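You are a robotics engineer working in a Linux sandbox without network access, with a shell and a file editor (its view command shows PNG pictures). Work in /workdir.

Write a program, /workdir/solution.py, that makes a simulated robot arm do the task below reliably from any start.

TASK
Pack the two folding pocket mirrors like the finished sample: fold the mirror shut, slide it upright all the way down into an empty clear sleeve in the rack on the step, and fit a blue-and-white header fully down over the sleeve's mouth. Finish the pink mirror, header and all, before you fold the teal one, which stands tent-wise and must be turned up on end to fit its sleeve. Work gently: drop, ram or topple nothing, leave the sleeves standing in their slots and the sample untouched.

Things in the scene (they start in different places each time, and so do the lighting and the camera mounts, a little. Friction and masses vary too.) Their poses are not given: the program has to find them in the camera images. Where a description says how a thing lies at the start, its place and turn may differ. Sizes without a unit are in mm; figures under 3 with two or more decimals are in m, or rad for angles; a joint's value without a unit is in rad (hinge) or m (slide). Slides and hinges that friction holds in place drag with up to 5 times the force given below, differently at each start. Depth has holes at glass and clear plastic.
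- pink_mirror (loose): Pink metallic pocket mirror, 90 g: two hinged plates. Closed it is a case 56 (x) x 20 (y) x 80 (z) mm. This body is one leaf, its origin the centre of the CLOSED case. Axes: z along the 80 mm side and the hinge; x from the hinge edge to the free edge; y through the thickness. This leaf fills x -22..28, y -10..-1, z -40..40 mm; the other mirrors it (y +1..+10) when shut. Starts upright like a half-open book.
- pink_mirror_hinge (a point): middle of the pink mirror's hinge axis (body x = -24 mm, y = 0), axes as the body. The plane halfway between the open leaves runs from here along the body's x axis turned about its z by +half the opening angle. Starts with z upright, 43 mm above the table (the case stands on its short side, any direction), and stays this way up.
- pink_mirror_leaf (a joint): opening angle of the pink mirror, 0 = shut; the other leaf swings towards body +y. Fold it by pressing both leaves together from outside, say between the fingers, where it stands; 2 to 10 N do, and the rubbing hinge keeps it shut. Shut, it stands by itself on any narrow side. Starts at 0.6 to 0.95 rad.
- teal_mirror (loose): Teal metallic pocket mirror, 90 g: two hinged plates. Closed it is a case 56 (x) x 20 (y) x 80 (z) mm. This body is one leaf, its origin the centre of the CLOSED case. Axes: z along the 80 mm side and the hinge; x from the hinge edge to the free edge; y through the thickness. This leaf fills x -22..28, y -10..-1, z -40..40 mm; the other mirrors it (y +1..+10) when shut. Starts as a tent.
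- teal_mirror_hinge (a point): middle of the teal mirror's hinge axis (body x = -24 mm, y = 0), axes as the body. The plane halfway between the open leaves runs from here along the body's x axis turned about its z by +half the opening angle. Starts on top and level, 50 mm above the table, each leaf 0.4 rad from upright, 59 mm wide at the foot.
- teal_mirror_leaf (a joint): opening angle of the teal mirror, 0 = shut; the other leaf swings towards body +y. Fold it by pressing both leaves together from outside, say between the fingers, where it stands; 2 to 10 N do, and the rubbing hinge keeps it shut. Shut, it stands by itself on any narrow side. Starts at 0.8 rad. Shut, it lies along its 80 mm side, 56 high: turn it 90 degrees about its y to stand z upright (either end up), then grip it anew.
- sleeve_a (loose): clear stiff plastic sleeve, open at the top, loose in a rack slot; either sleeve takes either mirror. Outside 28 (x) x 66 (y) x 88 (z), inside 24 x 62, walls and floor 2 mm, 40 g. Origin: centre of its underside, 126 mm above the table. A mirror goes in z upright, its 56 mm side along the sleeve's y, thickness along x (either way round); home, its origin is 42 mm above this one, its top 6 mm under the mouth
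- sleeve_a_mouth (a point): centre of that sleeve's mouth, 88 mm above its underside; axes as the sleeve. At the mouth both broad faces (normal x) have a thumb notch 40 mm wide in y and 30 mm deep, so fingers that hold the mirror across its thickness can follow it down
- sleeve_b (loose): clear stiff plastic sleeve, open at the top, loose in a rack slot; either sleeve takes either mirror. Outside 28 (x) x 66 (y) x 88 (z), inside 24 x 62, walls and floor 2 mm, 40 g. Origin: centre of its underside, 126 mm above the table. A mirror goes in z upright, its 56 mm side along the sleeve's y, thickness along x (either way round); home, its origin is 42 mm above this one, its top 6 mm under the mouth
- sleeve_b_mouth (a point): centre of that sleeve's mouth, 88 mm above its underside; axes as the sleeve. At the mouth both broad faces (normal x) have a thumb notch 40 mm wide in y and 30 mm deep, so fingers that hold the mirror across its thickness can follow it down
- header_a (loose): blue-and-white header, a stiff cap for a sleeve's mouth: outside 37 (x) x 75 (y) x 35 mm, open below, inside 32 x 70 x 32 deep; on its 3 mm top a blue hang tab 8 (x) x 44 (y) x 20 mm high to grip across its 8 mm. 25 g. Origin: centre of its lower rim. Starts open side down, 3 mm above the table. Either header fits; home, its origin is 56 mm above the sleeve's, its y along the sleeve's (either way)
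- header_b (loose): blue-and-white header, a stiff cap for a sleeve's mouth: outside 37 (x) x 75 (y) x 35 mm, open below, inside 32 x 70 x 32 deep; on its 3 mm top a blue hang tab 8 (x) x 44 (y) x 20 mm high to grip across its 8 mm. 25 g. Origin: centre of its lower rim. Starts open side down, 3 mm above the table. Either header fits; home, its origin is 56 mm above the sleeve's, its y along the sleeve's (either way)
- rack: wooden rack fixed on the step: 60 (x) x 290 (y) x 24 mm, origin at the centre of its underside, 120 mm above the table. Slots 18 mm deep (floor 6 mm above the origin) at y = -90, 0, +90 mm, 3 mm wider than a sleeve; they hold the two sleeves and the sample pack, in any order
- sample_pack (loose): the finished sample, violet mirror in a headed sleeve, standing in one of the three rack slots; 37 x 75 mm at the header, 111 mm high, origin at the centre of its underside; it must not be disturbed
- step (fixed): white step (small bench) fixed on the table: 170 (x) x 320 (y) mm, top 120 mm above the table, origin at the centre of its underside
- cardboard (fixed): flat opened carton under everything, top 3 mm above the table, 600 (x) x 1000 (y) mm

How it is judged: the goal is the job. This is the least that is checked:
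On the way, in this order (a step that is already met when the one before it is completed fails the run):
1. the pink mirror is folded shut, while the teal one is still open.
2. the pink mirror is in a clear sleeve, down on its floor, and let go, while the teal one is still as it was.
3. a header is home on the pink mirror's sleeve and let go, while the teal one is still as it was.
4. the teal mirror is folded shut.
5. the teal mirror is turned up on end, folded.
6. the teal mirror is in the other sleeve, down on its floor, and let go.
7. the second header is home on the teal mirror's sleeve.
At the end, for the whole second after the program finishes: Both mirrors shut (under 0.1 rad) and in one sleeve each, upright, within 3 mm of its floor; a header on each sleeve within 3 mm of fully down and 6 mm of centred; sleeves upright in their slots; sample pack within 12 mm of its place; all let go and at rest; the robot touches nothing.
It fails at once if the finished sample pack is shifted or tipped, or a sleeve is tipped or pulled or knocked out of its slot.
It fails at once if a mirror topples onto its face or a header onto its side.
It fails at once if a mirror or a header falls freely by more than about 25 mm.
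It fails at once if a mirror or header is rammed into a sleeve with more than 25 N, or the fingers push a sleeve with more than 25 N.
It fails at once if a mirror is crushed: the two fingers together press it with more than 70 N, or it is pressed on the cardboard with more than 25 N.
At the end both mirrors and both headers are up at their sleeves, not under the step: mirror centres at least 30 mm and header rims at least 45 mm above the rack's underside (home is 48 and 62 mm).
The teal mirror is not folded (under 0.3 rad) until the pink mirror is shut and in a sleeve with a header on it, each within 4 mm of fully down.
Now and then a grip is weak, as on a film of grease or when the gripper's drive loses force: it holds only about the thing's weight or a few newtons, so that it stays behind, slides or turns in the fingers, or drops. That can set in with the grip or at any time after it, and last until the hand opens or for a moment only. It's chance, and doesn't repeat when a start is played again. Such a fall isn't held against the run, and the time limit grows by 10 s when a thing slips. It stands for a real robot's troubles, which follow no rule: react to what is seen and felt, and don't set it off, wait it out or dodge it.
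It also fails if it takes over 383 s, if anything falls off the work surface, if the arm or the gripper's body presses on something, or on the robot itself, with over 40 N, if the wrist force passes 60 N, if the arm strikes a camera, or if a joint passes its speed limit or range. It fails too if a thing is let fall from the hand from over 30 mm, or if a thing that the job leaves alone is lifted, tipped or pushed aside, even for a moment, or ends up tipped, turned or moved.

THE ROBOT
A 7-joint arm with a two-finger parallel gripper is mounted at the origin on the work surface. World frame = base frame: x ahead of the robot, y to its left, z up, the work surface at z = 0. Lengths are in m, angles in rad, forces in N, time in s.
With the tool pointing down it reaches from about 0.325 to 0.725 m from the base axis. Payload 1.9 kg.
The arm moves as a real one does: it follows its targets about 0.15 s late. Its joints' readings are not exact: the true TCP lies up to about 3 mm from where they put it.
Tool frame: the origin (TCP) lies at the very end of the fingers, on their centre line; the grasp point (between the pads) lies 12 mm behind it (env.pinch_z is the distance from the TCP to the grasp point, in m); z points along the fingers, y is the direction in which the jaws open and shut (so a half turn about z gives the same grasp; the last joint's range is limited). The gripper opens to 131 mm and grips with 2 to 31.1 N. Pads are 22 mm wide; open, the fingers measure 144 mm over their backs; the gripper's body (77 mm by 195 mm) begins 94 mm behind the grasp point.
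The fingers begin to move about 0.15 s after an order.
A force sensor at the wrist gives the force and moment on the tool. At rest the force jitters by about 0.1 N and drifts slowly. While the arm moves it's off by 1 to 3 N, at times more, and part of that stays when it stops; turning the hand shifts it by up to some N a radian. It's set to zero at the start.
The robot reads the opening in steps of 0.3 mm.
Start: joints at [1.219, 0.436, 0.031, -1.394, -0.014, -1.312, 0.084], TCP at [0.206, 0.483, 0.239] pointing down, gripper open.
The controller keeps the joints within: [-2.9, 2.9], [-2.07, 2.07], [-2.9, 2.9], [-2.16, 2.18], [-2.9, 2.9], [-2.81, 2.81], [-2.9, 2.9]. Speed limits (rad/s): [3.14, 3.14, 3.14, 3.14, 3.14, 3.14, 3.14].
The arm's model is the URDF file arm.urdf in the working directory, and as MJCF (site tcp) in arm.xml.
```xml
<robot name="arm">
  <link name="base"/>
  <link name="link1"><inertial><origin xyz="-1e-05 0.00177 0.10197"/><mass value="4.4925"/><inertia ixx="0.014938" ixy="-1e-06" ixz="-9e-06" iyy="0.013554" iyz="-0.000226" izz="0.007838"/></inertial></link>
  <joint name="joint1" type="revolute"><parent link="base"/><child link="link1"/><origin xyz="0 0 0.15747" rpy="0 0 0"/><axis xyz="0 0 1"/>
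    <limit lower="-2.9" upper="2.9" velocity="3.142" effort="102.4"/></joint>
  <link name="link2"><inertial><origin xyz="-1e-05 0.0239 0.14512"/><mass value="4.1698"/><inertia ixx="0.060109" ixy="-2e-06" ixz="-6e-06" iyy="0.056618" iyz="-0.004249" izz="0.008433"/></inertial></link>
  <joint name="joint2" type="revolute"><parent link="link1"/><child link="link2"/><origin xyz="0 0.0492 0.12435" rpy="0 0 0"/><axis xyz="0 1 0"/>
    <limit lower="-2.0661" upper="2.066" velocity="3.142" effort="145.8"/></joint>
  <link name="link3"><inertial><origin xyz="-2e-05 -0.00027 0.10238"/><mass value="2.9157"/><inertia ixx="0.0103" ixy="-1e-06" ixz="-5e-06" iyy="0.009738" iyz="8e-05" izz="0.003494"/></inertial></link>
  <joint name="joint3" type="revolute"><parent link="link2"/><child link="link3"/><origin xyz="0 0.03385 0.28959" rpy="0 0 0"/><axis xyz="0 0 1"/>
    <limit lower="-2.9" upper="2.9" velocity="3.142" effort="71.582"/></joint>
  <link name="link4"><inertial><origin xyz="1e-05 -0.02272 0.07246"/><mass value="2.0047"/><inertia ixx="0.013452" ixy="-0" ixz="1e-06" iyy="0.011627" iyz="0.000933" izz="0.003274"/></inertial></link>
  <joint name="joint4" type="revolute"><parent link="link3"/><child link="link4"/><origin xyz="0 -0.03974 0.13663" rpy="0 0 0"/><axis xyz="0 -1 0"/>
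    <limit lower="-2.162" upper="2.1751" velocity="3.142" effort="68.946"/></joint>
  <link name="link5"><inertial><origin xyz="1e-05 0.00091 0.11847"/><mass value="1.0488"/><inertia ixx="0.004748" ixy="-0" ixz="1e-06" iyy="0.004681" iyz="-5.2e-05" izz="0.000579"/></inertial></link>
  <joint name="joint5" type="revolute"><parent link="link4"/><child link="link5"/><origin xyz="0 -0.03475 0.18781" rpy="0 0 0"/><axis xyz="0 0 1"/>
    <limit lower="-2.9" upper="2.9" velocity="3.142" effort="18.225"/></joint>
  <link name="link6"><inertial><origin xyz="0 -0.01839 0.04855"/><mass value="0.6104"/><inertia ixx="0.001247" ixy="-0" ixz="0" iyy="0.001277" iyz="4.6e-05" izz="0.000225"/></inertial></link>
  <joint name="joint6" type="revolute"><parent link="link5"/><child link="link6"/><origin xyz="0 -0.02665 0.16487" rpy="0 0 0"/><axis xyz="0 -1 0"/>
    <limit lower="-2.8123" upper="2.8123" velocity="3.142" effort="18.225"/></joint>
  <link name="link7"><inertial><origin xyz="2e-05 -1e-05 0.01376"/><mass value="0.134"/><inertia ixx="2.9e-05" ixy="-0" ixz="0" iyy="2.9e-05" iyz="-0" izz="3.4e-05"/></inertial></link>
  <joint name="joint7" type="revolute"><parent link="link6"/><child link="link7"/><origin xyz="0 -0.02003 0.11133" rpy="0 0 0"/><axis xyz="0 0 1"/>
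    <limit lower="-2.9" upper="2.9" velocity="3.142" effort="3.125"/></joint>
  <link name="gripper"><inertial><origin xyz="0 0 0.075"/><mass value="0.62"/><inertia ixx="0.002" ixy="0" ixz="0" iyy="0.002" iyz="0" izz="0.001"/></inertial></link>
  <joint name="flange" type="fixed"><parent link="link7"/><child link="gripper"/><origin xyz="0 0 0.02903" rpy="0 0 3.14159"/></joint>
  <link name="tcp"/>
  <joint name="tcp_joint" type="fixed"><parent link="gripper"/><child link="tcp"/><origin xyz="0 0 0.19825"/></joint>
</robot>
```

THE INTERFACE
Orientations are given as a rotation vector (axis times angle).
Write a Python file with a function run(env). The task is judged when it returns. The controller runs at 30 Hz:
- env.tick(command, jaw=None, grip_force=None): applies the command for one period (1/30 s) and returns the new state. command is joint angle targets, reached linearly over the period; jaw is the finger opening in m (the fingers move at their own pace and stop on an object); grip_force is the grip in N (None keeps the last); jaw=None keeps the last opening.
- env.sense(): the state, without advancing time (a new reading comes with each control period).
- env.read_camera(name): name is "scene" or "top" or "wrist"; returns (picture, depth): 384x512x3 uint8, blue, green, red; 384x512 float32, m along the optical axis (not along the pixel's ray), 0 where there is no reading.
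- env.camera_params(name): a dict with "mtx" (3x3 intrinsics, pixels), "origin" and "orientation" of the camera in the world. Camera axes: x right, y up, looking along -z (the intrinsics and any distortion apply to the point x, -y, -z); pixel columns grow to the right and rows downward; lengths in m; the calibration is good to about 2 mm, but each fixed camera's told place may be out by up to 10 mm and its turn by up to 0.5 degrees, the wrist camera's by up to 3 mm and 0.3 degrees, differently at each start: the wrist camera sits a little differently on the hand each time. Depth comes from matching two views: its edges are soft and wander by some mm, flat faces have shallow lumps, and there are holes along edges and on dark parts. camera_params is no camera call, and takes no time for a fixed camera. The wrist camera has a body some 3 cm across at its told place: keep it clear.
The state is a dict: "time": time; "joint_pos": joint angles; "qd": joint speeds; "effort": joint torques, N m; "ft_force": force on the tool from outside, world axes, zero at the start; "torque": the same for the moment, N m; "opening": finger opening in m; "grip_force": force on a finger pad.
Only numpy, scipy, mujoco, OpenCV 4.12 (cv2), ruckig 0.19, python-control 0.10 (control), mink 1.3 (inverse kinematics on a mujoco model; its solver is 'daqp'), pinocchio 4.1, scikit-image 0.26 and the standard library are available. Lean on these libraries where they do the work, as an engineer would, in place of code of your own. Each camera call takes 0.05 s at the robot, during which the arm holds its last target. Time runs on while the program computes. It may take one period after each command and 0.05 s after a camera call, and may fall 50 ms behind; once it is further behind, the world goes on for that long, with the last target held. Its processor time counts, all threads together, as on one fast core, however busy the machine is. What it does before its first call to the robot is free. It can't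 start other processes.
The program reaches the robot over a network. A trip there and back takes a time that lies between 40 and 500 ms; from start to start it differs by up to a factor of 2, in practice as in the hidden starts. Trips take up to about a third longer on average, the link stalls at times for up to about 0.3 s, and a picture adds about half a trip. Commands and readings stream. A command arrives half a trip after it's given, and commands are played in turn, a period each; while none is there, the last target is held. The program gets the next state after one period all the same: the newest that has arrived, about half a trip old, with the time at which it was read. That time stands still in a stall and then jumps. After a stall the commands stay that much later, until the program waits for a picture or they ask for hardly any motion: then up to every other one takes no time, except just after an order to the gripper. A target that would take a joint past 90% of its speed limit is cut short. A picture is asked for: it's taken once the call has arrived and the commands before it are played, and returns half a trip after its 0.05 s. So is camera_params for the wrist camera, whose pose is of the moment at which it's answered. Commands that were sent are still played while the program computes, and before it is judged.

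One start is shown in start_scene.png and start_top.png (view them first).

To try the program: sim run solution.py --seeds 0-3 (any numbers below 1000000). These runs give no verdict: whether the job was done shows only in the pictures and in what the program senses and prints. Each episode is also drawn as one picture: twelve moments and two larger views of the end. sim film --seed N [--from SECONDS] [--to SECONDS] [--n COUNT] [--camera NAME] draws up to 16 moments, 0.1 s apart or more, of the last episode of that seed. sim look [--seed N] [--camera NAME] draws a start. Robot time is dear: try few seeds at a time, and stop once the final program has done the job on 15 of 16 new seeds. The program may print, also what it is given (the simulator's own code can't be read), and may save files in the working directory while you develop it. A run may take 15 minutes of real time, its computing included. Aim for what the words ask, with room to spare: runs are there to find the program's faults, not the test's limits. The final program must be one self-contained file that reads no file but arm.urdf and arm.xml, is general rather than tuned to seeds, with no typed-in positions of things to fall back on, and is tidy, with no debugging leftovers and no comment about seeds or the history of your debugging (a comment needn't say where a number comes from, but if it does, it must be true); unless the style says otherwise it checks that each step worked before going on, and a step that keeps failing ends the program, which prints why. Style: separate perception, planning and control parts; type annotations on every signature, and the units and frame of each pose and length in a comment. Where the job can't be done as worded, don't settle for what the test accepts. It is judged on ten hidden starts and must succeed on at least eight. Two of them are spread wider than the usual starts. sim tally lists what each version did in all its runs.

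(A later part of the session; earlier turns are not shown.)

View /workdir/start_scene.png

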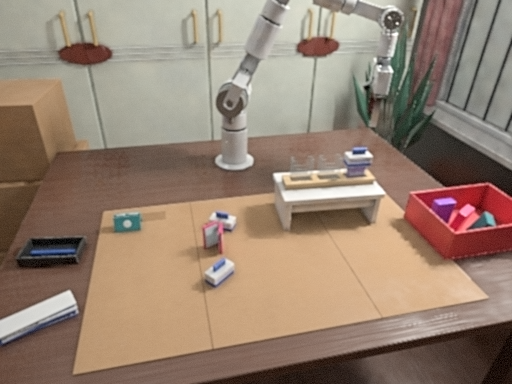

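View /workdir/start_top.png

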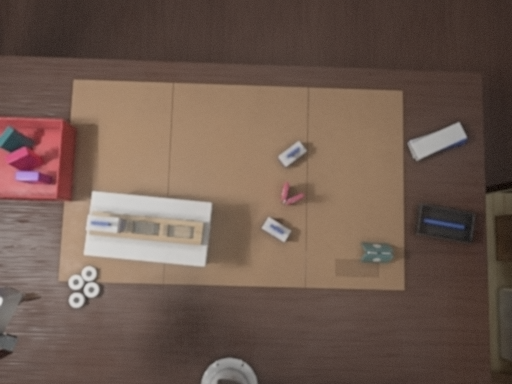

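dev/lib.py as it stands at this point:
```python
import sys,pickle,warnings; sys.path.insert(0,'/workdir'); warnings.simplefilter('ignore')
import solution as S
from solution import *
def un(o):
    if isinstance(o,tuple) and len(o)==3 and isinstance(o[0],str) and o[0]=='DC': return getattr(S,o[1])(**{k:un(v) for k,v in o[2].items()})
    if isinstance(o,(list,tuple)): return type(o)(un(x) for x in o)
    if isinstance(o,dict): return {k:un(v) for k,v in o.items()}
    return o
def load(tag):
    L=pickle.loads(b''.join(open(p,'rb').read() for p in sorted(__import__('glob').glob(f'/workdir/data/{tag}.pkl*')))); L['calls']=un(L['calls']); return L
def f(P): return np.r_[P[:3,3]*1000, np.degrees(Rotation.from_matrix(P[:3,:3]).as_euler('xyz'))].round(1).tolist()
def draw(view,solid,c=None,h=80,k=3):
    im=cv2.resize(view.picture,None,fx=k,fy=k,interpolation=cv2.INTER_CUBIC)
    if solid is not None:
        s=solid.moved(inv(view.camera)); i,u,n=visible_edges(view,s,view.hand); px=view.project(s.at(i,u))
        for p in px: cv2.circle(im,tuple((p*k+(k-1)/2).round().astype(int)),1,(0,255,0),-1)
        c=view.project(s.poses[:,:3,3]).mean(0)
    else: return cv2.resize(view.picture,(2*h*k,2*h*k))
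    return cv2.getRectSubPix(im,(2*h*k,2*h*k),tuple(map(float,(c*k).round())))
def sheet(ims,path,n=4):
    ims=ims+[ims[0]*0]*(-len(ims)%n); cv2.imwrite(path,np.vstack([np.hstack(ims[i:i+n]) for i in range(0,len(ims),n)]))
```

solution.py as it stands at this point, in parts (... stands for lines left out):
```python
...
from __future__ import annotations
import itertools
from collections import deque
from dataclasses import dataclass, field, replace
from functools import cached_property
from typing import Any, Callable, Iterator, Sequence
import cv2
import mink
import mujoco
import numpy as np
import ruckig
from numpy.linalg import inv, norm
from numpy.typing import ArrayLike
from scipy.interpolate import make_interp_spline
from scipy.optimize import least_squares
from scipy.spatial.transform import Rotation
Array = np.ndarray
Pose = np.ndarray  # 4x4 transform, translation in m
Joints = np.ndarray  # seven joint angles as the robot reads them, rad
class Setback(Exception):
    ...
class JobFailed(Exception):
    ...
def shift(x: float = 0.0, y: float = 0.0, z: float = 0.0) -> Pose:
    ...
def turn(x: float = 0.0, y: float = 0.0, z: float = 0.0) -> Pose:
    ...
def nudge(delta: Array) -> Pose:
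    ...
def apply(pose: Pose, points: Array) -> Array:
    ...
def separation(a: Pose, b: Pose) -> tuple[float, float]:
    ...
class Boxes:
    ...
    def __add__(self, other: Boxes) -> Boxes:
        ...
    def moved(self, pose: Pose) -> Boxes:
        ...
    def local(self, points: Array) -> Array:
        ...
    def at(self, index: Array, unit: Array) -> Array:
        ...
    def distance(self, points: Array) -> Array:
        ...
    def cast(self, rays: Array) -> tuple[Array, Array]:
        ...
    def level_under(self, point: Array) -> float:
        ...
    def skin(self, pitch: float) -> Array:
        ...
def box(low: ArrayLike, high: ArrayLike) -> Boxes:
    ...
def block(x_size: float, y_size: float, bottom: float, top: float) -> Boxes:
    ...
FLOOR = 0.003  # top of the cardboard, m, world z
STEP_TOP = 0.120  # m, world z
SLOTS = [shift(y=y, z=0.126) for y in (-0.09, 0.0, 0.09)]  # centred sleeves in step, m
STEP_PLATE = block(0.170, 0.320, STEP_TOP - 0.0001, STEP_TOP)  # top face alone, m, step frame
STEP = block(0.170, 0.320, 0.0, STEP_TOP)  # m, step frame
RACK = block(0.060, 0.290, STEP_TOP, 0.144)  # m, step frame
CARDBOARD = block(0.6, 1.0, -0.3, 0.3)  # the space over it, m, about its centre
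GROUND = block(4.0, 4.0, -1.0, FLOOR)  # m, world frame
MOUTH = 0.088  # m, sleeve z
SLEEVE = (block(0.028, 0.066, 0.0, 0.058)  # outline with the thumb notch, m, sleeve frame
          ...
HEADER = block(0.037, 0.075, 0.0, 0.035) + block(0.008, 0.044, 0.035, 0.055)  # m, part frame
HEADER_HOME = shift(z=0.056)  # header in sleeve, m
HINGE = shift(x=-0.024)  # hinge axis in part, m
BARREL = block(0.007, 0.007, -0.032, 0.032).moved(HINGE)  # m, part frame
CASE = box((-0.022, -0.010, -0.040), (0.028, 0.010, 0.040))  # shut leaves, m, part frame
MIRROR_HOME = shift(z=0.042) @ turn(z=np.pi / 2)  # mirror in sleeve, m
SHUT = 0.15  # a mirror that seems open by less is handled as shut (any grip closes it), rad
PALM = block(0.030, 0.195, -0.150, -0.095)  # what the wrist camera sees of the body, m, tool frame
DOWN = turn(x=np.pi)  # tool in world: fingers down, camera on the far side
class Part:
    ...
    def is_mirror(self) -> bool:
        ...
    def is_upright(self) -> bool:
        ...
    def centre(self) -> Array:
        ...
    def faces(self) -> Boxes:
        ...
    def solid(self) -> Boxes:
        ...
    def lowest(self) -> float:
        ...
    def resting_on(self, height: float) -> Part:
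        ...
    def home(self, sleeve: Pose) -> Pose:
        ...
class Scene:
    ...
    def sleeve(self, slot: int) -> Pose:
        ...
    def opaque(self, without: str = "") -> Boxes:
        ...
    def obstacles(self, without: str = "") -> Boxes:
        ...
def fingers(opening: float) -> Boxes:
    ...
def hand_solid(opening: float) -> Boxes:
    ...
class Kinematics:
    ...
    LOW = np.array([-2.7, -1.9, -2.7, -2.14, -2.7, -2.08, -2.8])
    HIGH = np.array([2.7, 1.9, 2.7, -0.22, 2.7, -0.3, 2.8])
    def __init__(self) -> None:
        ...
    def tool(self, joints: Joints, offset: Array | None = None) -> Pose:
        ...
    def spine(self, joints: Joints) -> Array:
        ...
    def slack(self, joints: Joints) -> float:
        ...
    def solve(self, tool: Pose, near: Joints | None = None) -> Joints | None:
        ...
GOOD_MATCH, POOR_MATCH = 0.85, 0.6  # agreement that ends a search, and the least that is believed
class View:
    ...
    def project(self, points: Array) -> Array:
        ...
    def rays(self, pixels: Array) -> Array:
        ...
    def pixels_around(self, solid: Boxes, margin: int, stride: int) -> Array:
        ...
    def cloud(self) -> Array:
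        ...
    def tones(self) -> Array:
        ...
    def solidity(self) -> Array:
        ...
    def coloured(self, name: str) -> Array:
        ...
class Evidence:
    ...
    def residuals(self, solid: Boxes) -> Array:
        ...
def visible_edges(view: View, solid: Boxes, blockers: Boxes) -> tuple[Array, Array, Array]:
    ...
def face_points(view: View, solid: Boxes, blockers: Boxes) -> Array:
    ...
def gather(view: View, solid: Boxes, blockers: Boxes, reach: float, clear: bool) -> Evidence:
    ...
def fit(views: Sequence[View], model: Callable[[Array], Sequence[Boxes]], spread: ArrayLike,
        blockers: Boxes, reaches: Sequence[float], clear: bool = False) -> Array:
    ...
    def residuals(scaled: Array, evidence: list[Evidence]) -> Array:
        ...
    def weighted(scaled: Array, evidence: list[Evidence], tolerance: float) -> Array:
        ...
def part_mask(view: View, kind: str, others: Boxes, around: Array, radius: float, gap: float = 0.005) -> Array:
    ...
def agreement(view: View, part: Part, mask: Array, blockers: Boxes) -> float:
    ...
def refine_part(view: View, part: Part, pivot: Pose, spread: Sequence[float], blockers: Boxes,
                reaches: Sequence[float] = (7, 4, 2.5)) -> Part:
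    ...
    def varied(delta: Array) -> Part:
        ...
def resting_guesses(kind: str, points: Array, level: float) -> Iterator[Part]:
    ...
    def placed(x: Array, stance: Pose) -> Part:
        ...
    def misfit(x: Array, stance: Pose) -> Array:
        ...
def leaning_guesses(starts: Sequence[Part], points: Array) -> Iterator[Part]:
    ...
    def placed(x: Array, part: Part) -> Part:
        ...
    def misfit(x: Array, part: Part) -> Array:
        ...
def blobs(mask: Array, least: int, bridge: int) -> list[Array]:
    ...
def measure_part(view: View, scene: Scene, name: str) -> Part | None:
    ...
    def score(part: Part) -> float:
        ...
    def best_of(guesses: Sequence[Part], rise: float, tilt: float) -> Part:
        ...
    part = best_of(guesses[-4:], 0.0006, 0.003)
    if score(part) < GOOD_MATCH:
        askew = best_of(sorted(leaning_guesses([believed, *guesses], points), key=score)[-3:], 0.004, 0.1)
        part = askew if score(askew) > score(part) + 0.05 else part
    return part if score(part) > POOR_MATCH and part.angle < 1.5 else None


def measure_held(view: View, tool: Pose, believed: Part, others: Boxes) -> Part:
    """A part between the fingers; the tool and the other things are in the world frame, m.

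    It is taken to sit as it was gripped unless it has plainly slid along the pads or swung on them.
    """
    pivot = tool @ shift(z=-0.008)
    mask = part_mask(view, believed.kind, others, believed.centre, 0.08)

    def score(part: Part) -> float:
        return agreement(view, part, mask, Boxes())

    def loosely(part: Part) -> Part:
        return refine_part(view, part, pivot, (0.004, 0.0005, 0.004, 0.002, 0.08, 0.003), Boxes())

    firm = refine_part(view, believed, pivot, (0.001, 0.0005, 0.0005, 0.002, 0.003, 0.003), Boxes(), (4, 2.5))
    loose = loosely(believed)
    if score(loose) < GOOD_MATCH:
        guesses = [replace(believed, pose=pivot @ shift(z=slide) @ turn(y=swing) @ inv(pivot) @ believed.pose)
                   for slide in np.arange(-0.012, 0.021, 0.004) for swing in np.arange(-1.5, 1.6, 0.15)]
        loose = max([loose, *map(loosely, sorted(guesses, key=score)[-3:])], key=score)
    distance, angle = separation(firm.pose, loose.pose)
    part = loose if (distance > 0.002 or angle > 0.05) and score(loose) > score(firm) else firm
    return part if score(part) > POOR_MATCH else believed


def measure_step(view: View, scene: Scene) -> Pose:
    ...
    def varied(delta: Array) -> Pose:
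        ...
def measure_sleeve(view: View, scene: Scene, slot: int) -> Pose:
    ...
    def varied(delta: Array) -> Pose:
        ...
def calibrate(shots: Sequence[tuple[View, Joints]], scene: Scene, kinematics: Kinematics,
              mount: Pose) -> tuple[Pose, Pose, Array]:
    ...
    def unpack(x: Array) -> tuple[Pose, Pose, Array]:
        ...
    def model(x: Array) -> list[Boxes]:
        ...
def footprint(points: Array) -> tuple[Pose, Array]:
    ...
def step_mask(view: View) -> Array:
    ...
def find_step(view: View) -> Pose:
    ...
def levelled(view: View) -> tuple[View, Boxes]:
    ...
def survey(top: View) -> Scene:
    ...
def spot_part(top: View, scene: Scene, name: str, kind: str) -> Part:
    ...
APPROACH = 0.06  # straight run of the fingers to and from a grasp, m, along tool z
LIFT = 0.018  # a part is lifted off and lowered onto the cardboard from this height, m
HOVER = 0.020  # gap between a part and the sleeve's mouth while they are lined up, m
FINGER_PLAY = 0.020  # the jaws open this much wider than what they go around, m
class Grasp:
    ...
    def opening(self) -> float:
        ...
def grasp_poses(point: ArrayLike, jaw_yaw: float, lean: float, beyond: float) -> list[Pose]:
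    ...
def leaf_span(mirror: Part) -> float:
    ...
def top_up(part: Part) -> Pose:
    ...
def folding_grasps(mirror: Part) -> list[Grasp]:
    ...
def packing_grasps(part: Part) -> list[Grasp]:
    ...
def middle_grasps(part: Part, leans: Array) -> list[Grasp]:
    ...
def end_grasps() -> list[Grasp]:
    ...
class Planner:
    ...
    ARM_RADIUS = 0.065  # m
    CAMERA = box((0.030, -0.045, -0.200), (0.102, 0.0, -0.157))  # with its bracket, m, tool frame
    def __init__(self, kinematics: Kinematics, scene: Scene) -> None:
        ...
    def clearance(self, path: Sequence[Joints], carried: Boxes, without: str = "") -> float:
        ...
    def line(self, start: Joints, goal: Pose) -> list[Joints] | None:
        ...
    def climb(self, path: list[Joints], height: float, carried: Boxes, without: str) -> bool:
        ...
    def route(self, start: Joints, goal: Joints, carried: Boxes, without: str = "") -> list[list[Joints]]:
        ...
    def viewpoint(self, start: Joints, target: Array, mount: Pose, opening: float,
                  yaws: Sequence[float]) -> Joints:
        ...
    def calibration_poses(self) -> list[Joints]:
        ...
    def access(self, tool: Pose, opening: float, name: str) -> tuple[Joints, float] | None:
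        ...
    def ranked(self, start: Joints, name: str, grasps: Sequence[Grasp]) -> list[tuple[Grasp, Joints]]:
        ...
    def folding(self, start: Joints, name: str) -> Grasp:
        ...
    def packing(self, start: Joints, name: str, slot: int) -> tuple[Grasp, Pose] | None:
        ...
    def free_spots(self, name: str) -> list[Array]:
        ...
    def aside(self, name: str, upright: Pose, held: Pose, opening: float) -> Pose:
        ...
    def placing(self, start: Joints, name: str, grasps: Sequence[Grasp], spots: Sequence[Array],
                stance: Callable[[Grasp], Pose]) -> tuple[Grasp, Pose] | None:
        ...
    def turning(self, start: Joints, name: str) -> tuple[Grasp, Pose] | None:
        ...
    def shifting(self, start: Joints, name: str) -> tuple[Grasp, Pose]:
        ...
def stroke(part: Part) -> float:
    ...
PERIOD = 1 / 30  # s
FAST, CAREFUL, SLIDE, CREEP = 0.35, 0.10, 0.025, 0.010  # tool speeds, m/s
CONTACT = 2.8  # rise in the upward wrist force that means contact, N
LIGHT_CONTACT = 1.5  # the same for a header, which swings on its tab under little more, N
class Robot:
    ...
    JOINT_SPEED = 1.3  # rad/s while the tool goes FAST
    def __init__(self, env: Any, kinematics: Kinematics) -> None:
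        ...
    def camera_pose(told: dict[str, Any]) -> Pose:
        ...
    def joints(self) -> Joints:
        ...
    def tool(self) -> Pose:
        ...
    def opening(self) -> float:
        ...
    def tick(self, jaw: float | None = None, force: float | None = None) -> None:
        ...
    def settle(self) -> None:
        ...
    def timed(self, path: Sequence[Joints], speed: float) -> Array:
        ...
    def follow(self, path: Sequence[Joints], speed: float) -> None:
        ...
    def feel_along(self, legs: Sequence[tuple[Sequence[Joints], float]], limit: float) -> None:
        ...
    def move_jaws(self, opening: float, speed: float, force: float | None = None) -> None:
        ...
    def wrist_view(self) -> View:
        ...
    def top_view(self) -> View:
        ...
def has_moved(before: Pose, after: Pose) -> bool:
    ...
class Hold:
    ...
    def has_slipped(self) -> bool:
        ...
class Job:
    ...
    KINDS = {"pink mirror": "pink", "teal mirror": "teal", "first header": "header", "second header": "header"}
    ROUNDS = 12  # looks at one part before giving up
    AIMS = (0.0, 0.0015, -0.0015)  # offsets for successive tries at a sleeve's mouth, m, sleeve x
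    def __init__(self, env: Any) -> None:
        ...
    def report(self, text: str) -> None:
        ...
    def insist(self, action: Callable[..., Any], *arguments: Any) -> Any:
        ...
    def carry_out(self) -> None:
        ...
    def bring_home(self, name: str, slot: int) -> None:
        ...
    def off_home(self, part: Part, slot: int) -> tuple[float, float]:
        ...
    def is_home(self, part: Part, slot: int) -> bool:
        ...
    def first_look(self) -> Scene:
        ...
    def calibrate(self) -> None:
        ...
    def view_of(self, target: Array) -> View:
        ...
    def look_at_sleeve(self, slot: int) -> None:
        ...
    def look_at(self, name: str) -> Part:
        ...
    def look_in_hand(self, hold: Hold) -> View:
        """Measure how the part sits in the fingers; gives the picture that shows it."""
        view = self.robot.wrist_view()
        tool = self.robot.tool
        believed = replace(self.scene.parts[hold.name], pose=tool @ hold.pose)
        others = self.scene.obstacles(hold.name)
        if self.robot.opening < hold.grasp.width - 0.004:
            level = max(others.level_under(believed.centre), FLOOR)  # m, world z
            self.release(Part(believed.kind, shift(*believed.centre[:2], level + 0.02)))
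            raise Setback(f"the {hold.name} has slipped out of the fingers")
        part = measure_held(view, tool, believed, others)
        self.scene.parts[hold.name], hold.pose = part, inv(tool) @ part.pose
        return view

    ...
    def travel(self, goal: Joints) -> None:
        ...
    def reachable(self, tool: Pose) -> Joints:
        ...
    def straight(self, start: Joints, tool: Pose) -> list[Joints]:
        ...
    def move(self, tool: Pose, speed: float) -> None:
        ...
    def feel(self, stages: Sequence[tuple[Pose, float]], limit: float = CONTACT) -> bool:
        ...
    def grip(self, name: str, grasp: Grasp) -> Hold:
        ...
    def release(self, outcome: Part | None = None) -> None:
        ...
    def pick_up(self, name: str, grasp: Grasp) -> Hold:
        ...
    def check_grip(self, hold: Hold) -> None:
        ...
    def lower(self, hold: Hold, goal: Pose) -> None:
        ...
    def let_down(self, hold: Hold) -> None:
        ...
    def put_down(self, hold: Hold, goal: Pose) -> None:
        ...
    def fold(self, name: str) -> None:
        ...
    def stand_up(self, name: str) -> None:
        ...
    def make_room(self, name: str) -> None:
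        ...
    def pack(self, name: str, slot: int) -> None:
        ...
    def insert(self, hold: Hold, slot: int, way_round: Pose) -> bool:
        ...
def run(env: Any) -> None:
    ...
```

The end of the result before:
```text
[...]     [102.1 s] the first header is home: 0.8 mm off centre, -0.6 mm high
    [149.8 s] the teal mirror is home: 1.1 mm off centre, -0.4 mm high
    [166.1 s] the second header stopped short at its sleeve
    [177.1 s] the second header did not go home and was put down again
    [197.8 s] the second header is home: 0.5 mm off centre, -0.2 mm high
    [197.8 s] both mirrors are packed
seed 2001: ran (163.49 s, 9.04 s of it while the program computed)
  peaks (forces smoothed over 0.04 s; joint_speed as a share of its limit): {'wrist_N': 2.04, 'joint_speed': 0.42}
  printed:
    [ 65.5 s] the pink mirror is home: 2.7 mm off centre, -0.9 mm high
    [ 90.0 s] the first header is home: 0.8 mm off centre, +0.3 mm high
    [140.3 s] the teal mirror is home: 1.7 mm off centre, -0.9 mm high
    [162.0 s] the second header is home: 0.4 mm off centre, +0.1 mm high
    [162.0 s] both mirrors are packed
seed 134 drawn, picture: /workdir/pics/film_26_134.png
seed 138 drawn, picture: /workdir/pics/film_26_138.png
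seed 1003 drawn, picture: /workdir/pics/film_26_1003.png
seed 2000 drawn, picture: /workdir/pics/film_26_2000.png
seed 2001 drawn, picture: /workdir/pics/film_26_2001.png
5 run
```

```bash
cd /workdir; sed -n '/seed 2000: /,/packed/p' data/final1.out | tail -7; cp $(sim film --seed 2000 --from 160 --to 168.25 --n 12 --camera wrist | cut -d' ' -f2) pics/f1.png; cp $(sim film --seed 134 --from 99 --to 116 --n 16 --camera wrist| cut -d' ' -f2) pics/f2.png
```

View /workdir/pics/f1.png

View /workdir/pics/f2.png

```text
    [149.8 s] the teal mirror is home: 1.1 mm off centre, -0.4 mm high
    [152.9 s] taking the second header to its sleeve
    [166.1 s] the second header stopped short at its sleeve
    [177.1 s] the second header did not go home and was put down again
    [179.6 s] taking the second header to its sleeve
    [197.8 s] the second header is home: 0.5 mm off centre, -0.2 mm high
    [197.8 s] both mirrors are packed
```

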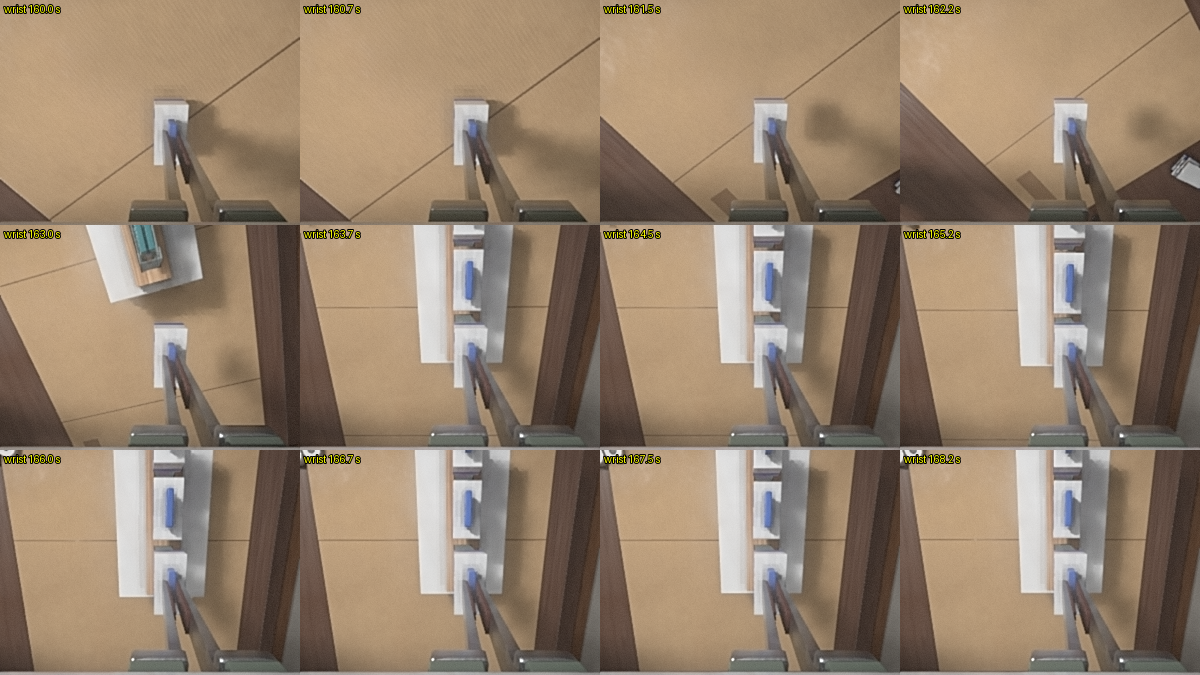

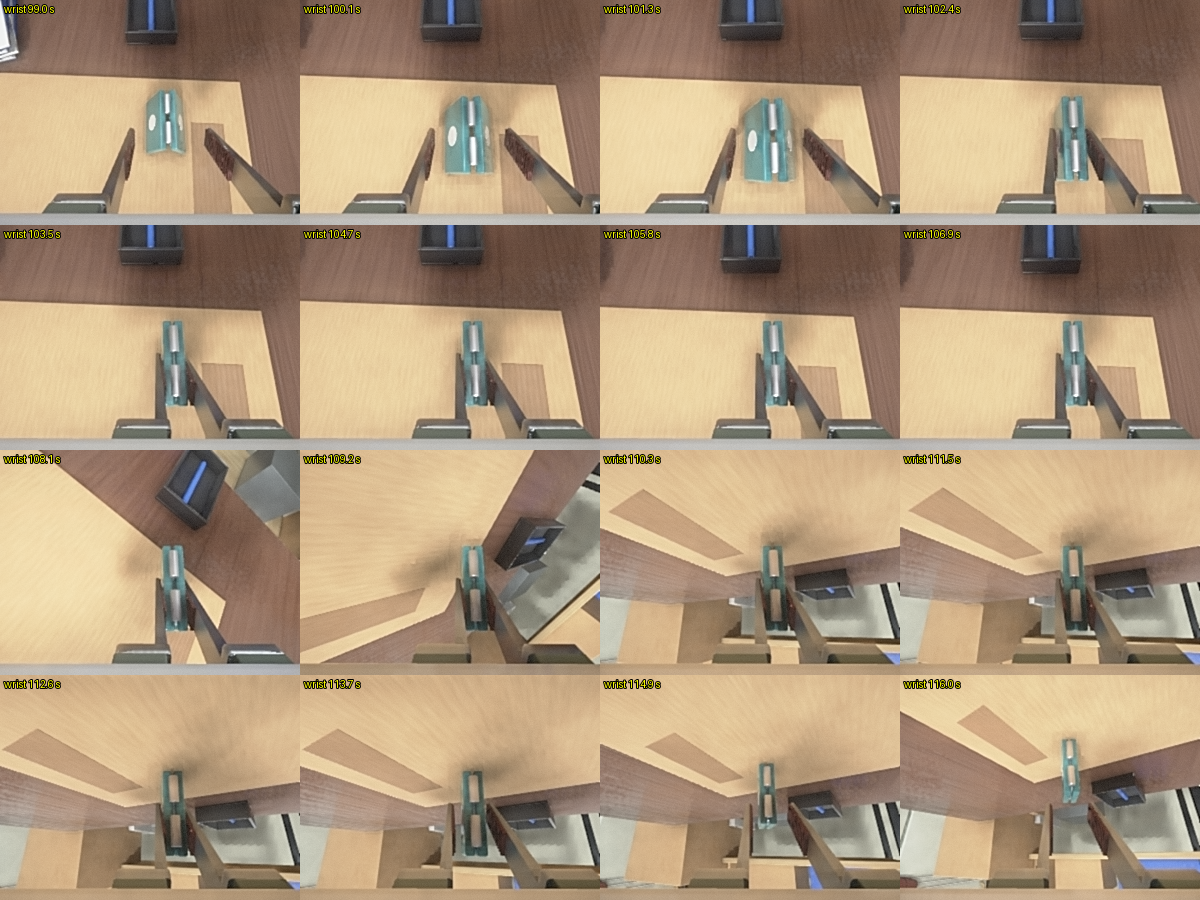

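```bash
cd /workdir; sim run solution.py --seeds 2002-2005 | tee data/final2.out | grep -vE "taking|folding|standing|drawn|printed"
```

```text
seed 2002: ran (195.37 s, 14.64 s of it while the program computed)
  peaks (forces smoothed over 0.04 s; joint_speed as a share of its limit): {'wrist_N': 2.64, 'joint_speed': 0.41}
    [ 57.3 s] the pink mirror stopped short at its sleeve
    [ 71.4 s] the pink mirror did not go home and was put down again
    [ 97.4 s] the pink mirror is home: 1.5 mm off centre, -0.9 mm high
    [122.5 s] the first header is home: 0.5 mm off centre, -0.0 mm high
    [171.8 s] the teal mirror is home: 1.4 mm off centre, -0.8 mm high
    [194.0 s] the second header is home: 0.4 mm off centre, +0.1 mm high
    [194.0 s] both mirrors are packed
seed 2003: ran (186.62 s, 11.2 s of it while the program computed)
  peaks (forces smoothed over 0.04 s; joint_speed as a share of its limit): {'wrist_N': 4.23, 'joint_speed': 0.41}
    [ 49.9 s] the grip on the pink mirror is weak
    [ 78.9 s] the pink mirror is home: 0.2 mm off centre, -1.0 mm high
    [103.0 s] the first header is home: 0.5 mm off centre, +0.0 mm high
    [152.7 s] the teal mirror is home: 1.3 mm off centre, +0.1 mm high
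    [162.2 s] the grip on the second header is weak
    [185.2 s] the second header is home: 0.1 mm off centre, +0.7 mm high
    [185.2 s] both mirrors are packed
seed 2004: ran (166.86 s, 9.82 s of it while the program computed)
  peaks (forces smoothed over 0.04 s; joint_speed as a share of its limit): {'wrist_N': 2.45, 'joint_speed': 0.41}
    [ 67.1 s] the pink mirror is home: 0.7 mm off centre, -0.6 mm high
    [ 93.0 s] the first header is home: 0.3 mm off centre, +0.6 mm high
    [140.3 s] the teal mirror is home: 1.1 mm off centre, -0.5 mm high
    [165.4 s] the second header is home: 0.5 mm off centre, +0.8 mm high
    [165.4 s] both mirrors are packed
seed 2005: ran (164.02 s, 10.35 s of it while the program computed)
  peaks (forces smoothed over 0.04 s; joint_speed as a share of its limit): {'wrist_N': 2.23, 'joint_speed': 0.41}
    [ 65.3 s] the pink mirror is home: 0.3 mm off centre, -1.2 mm high
    [ 89.9 s] the first header is home: 0.3 mm off centre, +0.2 mm high
    [137.6 s] the teal mirror is home: 0.6 mm off centre, -1.5 mm high
    [162.6 s] the second header is home: 1.3 mm off centre, +0.1 mm high
    [162.6 s] both mirrors are packed
4 run
```

```bash
cd /workdir; cp $(sim film --seed 2002 --from 51 --to 59.25 --n 12 --camera wrist | cut -d' ' -f2) pics/f1.png; sim run solution.py --seeds 2006-2009 | tee data/final3.out | grep -vE "taking|folding|standing|drawn|printed"
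```

View /workdir/pics/f1.png

```text
seed 2006: ran (198.91 s, 11.32 s of it while the program computed)
  peaks (forces smoothed over 0.04 s; joint_speed as a share of its limit): {'wrist_N': 4.11, 'joint_speed': 0.41}
    [ 68.0 s] the pink mirror is home: 0.8 mm off centre, -1.3 mm high
    [ 88.3 s] the first header stopped short at its sleeve
    [101.4 s] the first header did not go home and was put down again
    [124.0 s] the first header is home: 0.6 mm off centre, +0.6 mm high
    [173.4 s] the teal mirror is home: 0.9 mm off centre, -0.6 mm high
    [197.4 s] the second header is home: 0.3 mm off centre, +0.7 mm high
    [197.4 s] both mirrors are packed
seed 2007: ran (170.44 s, 8.68 s of it while the program computed)
  peaks (forces smoothed over 0.04 s; joint_speed as a share of its limit): {'wrist_N': 2.82, 'joint_speed': 0.41}
    [ 67.0 s] the pink mirror is home: 0.9 mm off centre, -0.4 mm high
    [ 93.4 s] the first header is home: 0.1 mm off centre, +0.9 mm high
    [144.7 s] the teal mirror is home: 1.7 mm off centre, -0.0 mm high
    [168.9 s] the second header is home: 0.3 mm off centre, +0.5 mm high
    [168.9 s] both mirrors are packed
seed 2008: ran (163.61 s, 9.6 s of it while the program computed)
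  peaks (forces smoothed over 0.04 s; joint_speed as a share of its limit): {'wrist_N': 5.4, 'joint_speed': 0.41}
    [ 64.7 s] the pink mirror is home: 0.7 mm off centre, -0.5 mm high
    [ 88.4 s] the first header is home: 0.8 mm off centre, +0.7 mm high
    [137.1 s] the teal mirror is home: 1.9 mm off centre, -0.5 mm high
    [162.2 s] the second header is home: 0.5 mm off centre, +0.9 mm high
    [162.2 s] both mirrors are packed
seed 2009: ran (166.42 s, 10.52 s of it while the program computed)
  peaks (forces smoothed over 0.04 s; joint_speed as a share of its limit): {'wrist_N': 5.58, 'joint_speed': 0.41}
    [ 68.2 s] the pink mirror is home: 1.4 mm off centre, -0.9 mm high
    [ 92.8 s] the first header is home: 0.4 mm off centre, -0.2 mm high
    [142.5 s] the teal mirror is home: 1.5 mm off centre, -0.6 mm high
    [165.0 s] the second header is home: 0.2 mm off centre, +0.6 mm high
    [165.0 s] both mirrors are packed
4 run
```

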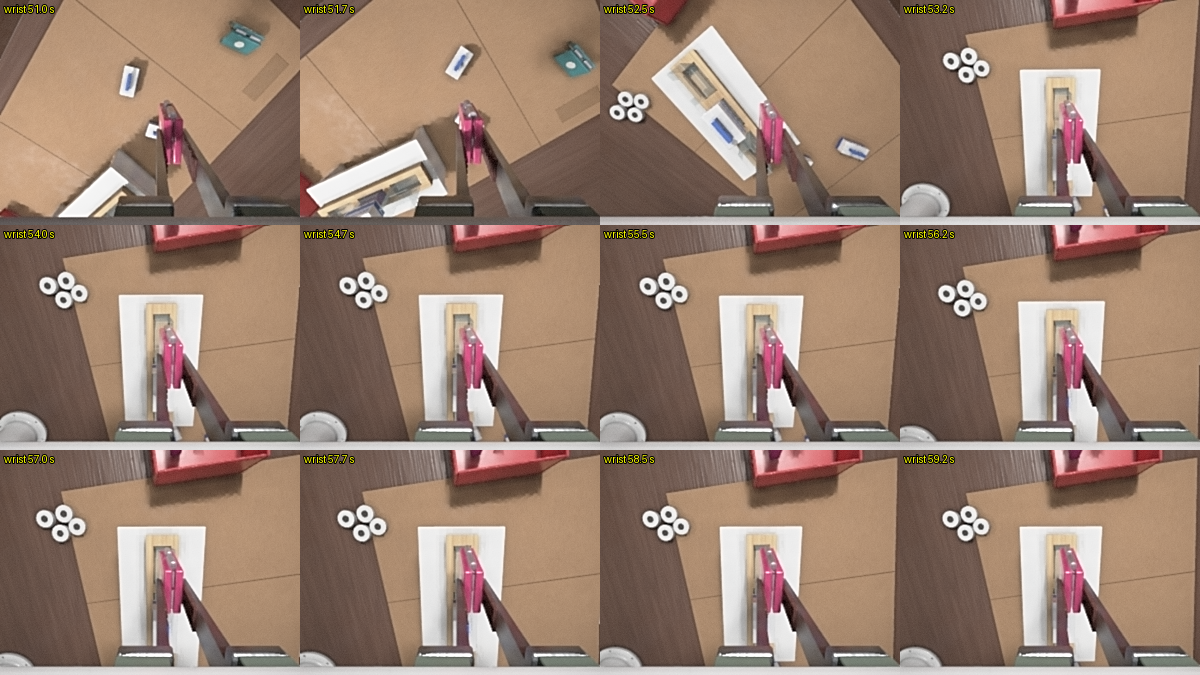

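```bash
cd /workdir; cat > dev/t4.py <<'E'
from lib import *
import multiprocessing as mp
def one(tag):
    rng=np.random.default_rng(0); out=[];N=0
    for n,t,a,r in load(tag)['calls']:
        if n=='measure_held' and r and r.is_upright and r.pose[2,3]>.2 and separation(r.pose,a[2].pose)[1]<.02:
            v,tool,b,o=a; m=part_mask(v,b.kind,o,b.centre,.08)
            for i in range(10):
                b2=replace(b,pose=tool@shift(*rng.normal(size=3)*[.0005,.0002,.0003])@inv(tool)@b.pose); p=measure_held(v,tool,b2,o); N+=1
                d,an=separation(p.pose,r.pose)
                if d>.0015 or an>.02: out.append((round(t),b.kind,round(d*1000,1),round(an*57,1),round(agreement(v,p,m,Boxes())-agreement(v,r,m,Boxes()),3)))
    return tag,N,out
with mp.Pool(4) as p:
    for o in p.map(one,'14495 62765 89766 57254 20640 94722 72077'.split()): print(o)
E
OMP_NUM_THREADS=1 python3 dev/t4.py; sim run solution.py --seeds 2010-2013 | tee data/final4.out | grep -vE "taking|folding|standing|drawn|printed"
```

```text
('14495', 40, [])
('62765', 40, [])
('89766', 40, [(160, 'header', 1.9, 0.0, -0.02)])
('57254', 40, [])
('20640', 40, [])
('94722', 80, [(64, 'pink', 0.6, 2.9, 0.03), (64, 'pink', 1.0, 3.4, 0.043)])
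('72077', 40, [])
seed 2010: ran (157.6 s, 9.68 s of it while the program computed)
  peaks (forces smoothed over 0.04 s; joint_speed as a share of its limit): {'wrist_N': 2.11, 'joint_speed': 0.41}
    [ 61.0 s] the pink mirror is home: 1.7 mm off centre, -0.4 mm high
    [ 86.9 s] the first header is home: 0.1 mm off centre, +0.9 mm high
    [134.3 s] the teal mirror is home: 1.5 mm off centre, +0.0 mm high
    [156.2 s] the second header is home: 0.4 mm off centre, +1.0 mm high
    [156.2 s] both mirrors are packed
seed 2011: ran (146.44 s, 16.82 s of it while the program computed)
  peaks (forces smoothed over 0.04 s; joint_speed as a share of its limit): {'wrist_N': 3.42, 'joint_speed': 0.41}
    [ 67.1 s] the pink mirror is home: 0.4 mm off centre, -1.2 mm high
    [ 85.9 s] the first header stopped short at its sleeve
    [ 97.9 s] the first header did not go home and was put down again
    [119.9 s] the first header is home: 0.8 mm off centre, -0.7 mm high
    [122.9 s] the hand cannot get at the teal mirror
    [124.6 s] the hand cannot get at the teal mirror
    [126.7 s] the hand cannot get at the teal mirror
    [129.0 s] the hand cannot get at the teal mirror
    [131.1 s] the hand cannot get at the teal mirror
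    [132.3 s] the hand cannot get at the teal mirror
    [133.9 s] the hand cannot get at the teal mirror
    [135.8 s] the hand cannot get at the teal mirror
    [138.1 s] the hand cannot get at the teal mirror
    [140.0 s] the hand cannot get at the teal mirror
    [142.3 s] the hand cannot get at the teal mirror
    [144.3 s] the hand cannot get at the teal mirror
    Stopped: the teal mirror could not be packed: the hand cannot get at the teal mirror
seed 2012: ran (164.2 s, 9.55 s of it while the program computed)
  peaks (forces smoothed over 0.04 s; joint_speed as a share of its limit): {'wrist_N': 1.68, 'joint_speed': 0.41}
    [ 66.3 s] the pink mirror is home: 1.2 mm off centre, -0.8 mm high
    [ 92.2 s] the first header is home: 1.5 mm off centre, +0.1 mm high
    [140.3 s] the teal mirror is home: 1.3 mm off centre, -0.4 mm high
    [162.7 s] the second header is home: 0.3 mm off centre, +0.3 mm high
    [162.7 s] both mirrors are packed
seed 2013: ran (168.74 s, 8.93 s of it while the program computed)
  peaks (forces smoothed over 0.04 s; joint_speed as a share of its limit): {'wrist_N': 6.58, 'joint_speed': 0.41}
    [ 68.1 s] the pink mirror is home: 1.4 mm off centre, -1.0 mm high
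    [ 93.6 s] the first header is home: 0.2 mm off centre, +0.4 mm high
    [143.3 s] the teal mirror is home: 1.2 mm off centre, -1.2 mm high
    [167.3 s] the second header is home: 0.1 mm off centre, +0.6 mm high
    [167.3 s] both mirrors are packed
4 run
```

```bash
cd /workdir; python3 - <<'E'
import sys,glob,os; sys.path.insert(0,'dev')
from lib import *
ims=[]
for s in [134,138,*range(2000,2014)]:
    im=cv2.imread(max(glob.glob(f'pics/film_*_{s}.png'),key=os.path.getmtime))
    if s==2011: cv2.imwrite('pics/f2.png',im[675:])
    c=cv2.resize(im[510:630,1000:1200],None,fx=2.4,fy=2.4,interpolation=cv2.INTER_CUBIC); cv2.putText(c,str(s),(5,22),0,.8,(0,255,255),2); ims.append(c)
sheet(ims,'pics/ends.png')
E
rm -f logged.py injected.py looks.py; sim tally solution.py; grep -nE "seed|open\(|pickle|TODO|print\(" solution.py; python3 - <<'E'
import ast,re
src=open('/workdir/solution.py').read(); t=ast.parse(src); F=[n for n in ast.walk(t) if isinstance(n,ast.FunctionDef)]
print('unannotated',[n.name for n in F if n.returns is None or any(a.annotation is None and a.arg!='self' for a in n.args.args)])
print('unused',[n for n in {f.name for f in F}|set(re.findall(r'^\s*([A-Z_]+) =',src,re.M)) if len(re.findall(r'\b'+n+r'\b',src))<2])
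E
```

View /workdir/pics/ends.png

View /workdir/pics/f2.png

```text
version 1, dev/explore.py: 1 runs, on seeds 0; peak wrist force 1 N, highest fall 0 mm, largest shift of a thing to be left alone 0 mm
version 2, dev/explore2.py: 2 runs, on seeds 5-6; peak wrist force 1 N, highest fall 0 mm, largest shift of a thing to be left alone 0 mm
version 3, logged.py: 1 runs, on seeds 5; peak wrist force 14 N, highest fall 14 mm, largest shift of a thing to be left alone 19 mm
version 4, logged.py: 5 runs, on seeds 5,11-14; peak wrist force 7 N, highest fall 0 mm, largest shift of a thing to be left alone 0 mm
version 5, injected.py: 2 runs, on seeds 15-16; peak wrist force 7 N, highest fall 176 mm, largest shift of a thing to be left alone 0 mm
version 6, injected.py: 2 runs, on seeds 17-18; peak wrist force 2 N, highest fall 143 mm, largest shift of a thing to be left alone 0 mm
version 7, injected.py: 1 runs, on seeds 16; peak wrist force 7 N, highest fall 39 mm, largest shift of a thing to be left alone 1 mm
version 8, peek.py: 1 runs, on seeds 137; peak wrist force 1 N, highest fall 0 mm, largest shift of a thing to be left alone 0 mm
version 9, solution.py: 4 runs, on seeds 1000-1003; peak wrist force 3 N, highest fall 0 mm, largest shift of a thing to be left alone 0 mm
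version 10, looks.py: 2 runs, on seeds 1001,1003; peak wrist force 2 N, highest fall 0 mm, largest shift of a thing to be left alone 0 mm
version 11, solution.py as it stands: 17 runs, on seeds 134,138,1003,2000-2013; peak wrist force 10 N, highest fall 1 mm, largest shift of a thing to be left alone 0 mm
666:    rough, _ = footprint(points[STEP.moved(scene.step).distance(points) < 0.035])
685:def footprint(points: Array) -> tuple[Pose, Array]:
702:        pose, size = footprint(view.cloud[patch])
720:    return replace(view, camera=correction @ view.camera), CARDBOARD.moved(footprint(points)[0])
738:            pose, size = footprint(view.cloud[patch])
750:               if footprint(view.cloud[patch])[1].max() < 0.125  # m; no part is longer, corner to corner
1209:        print(f"[{self.robot.state['time']:5.1f} s] {text}")
1506:        print(f"Stopped: {reason}")
unannotated []
unused ['__add__']
```

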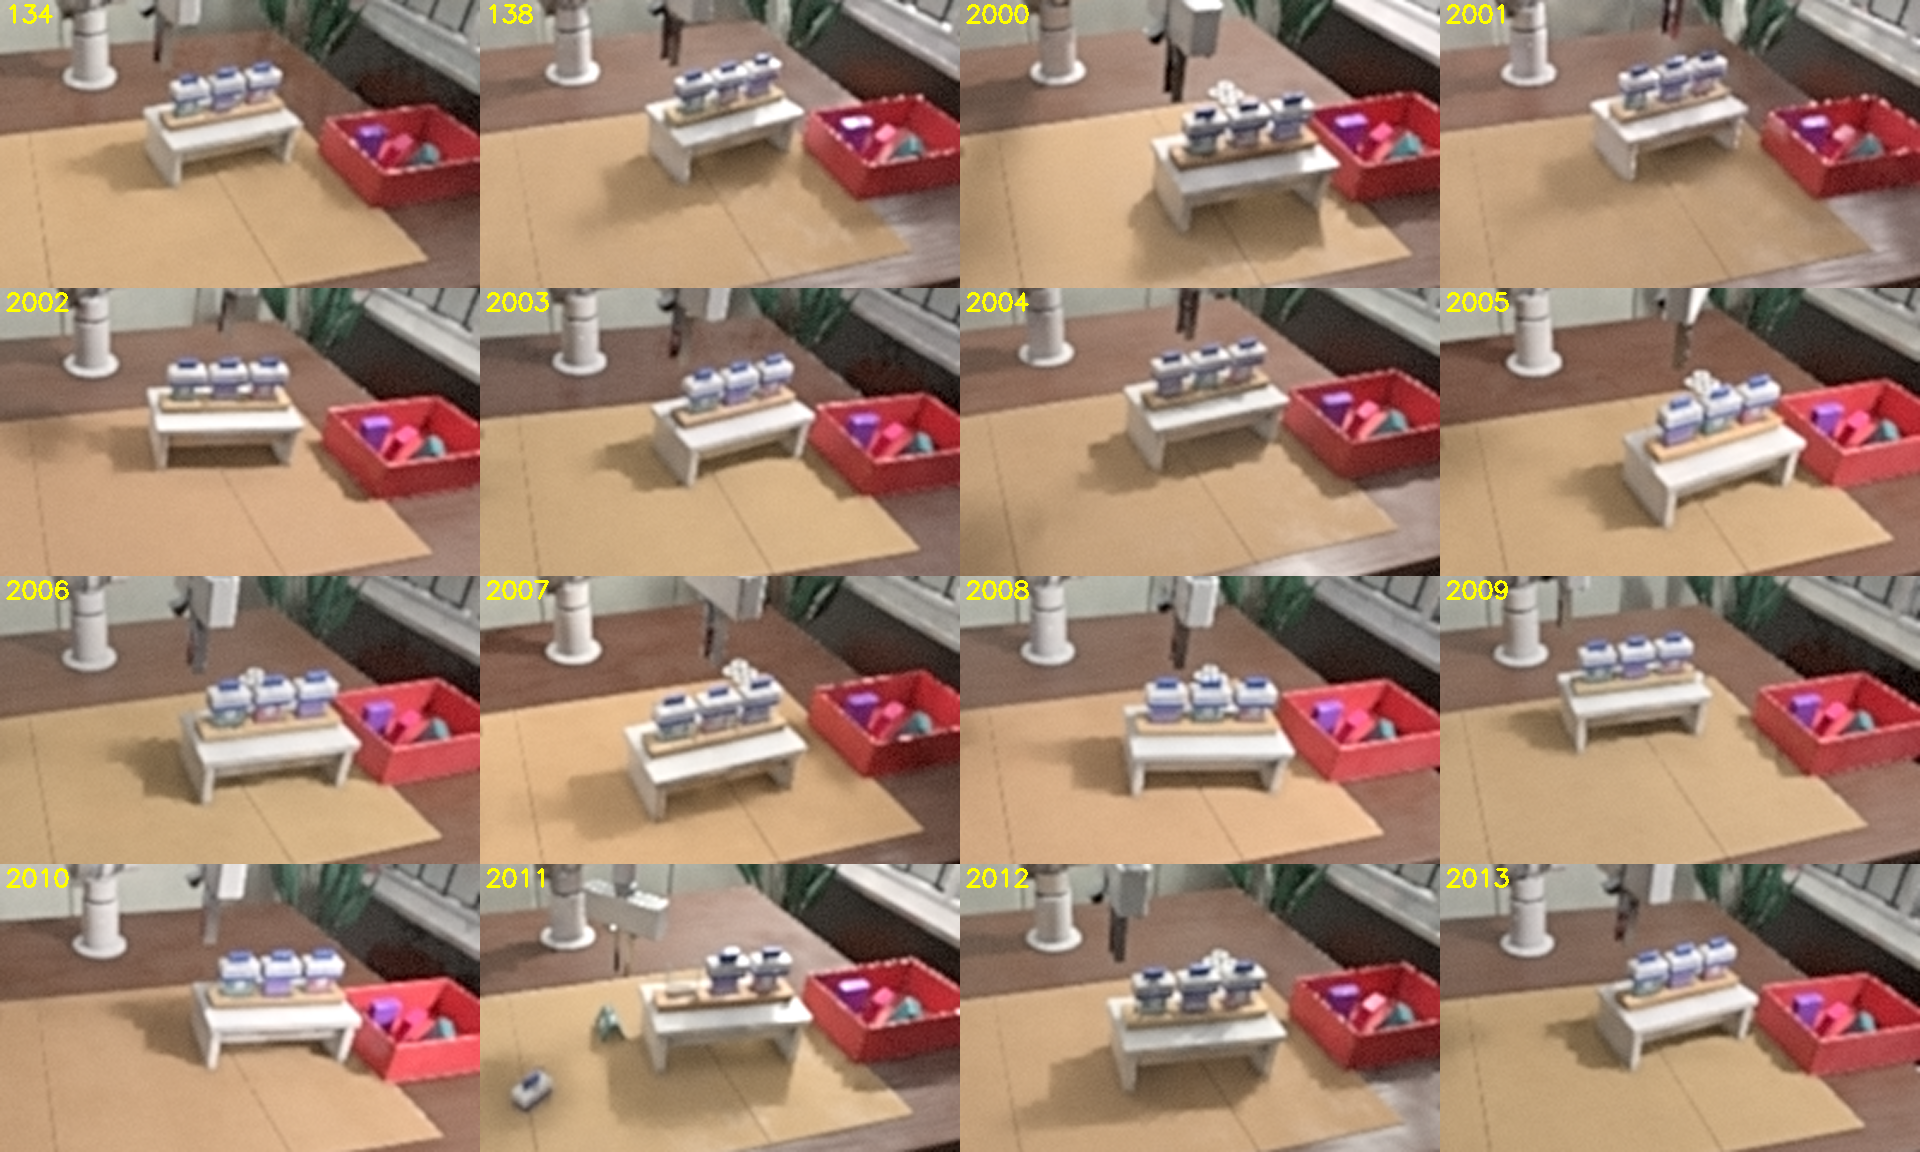

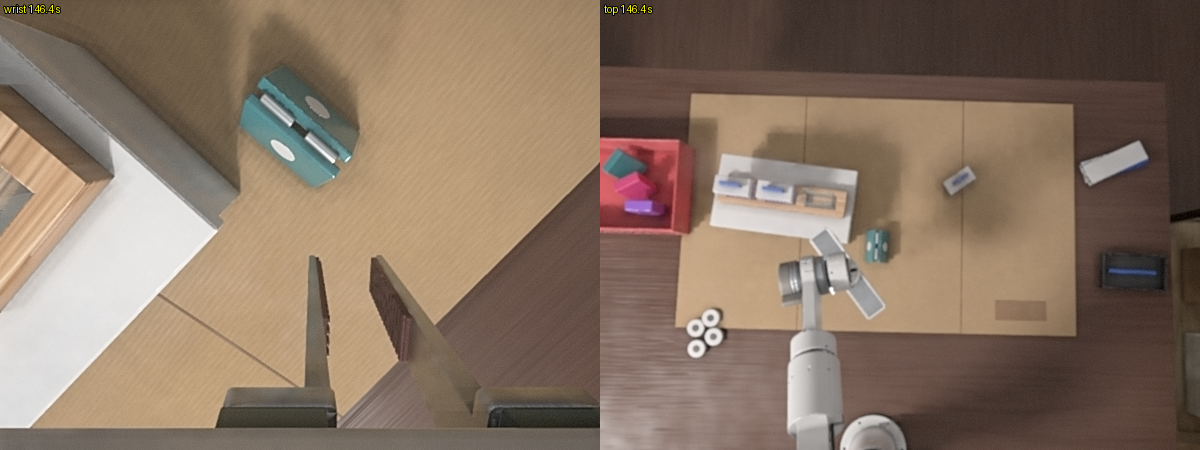

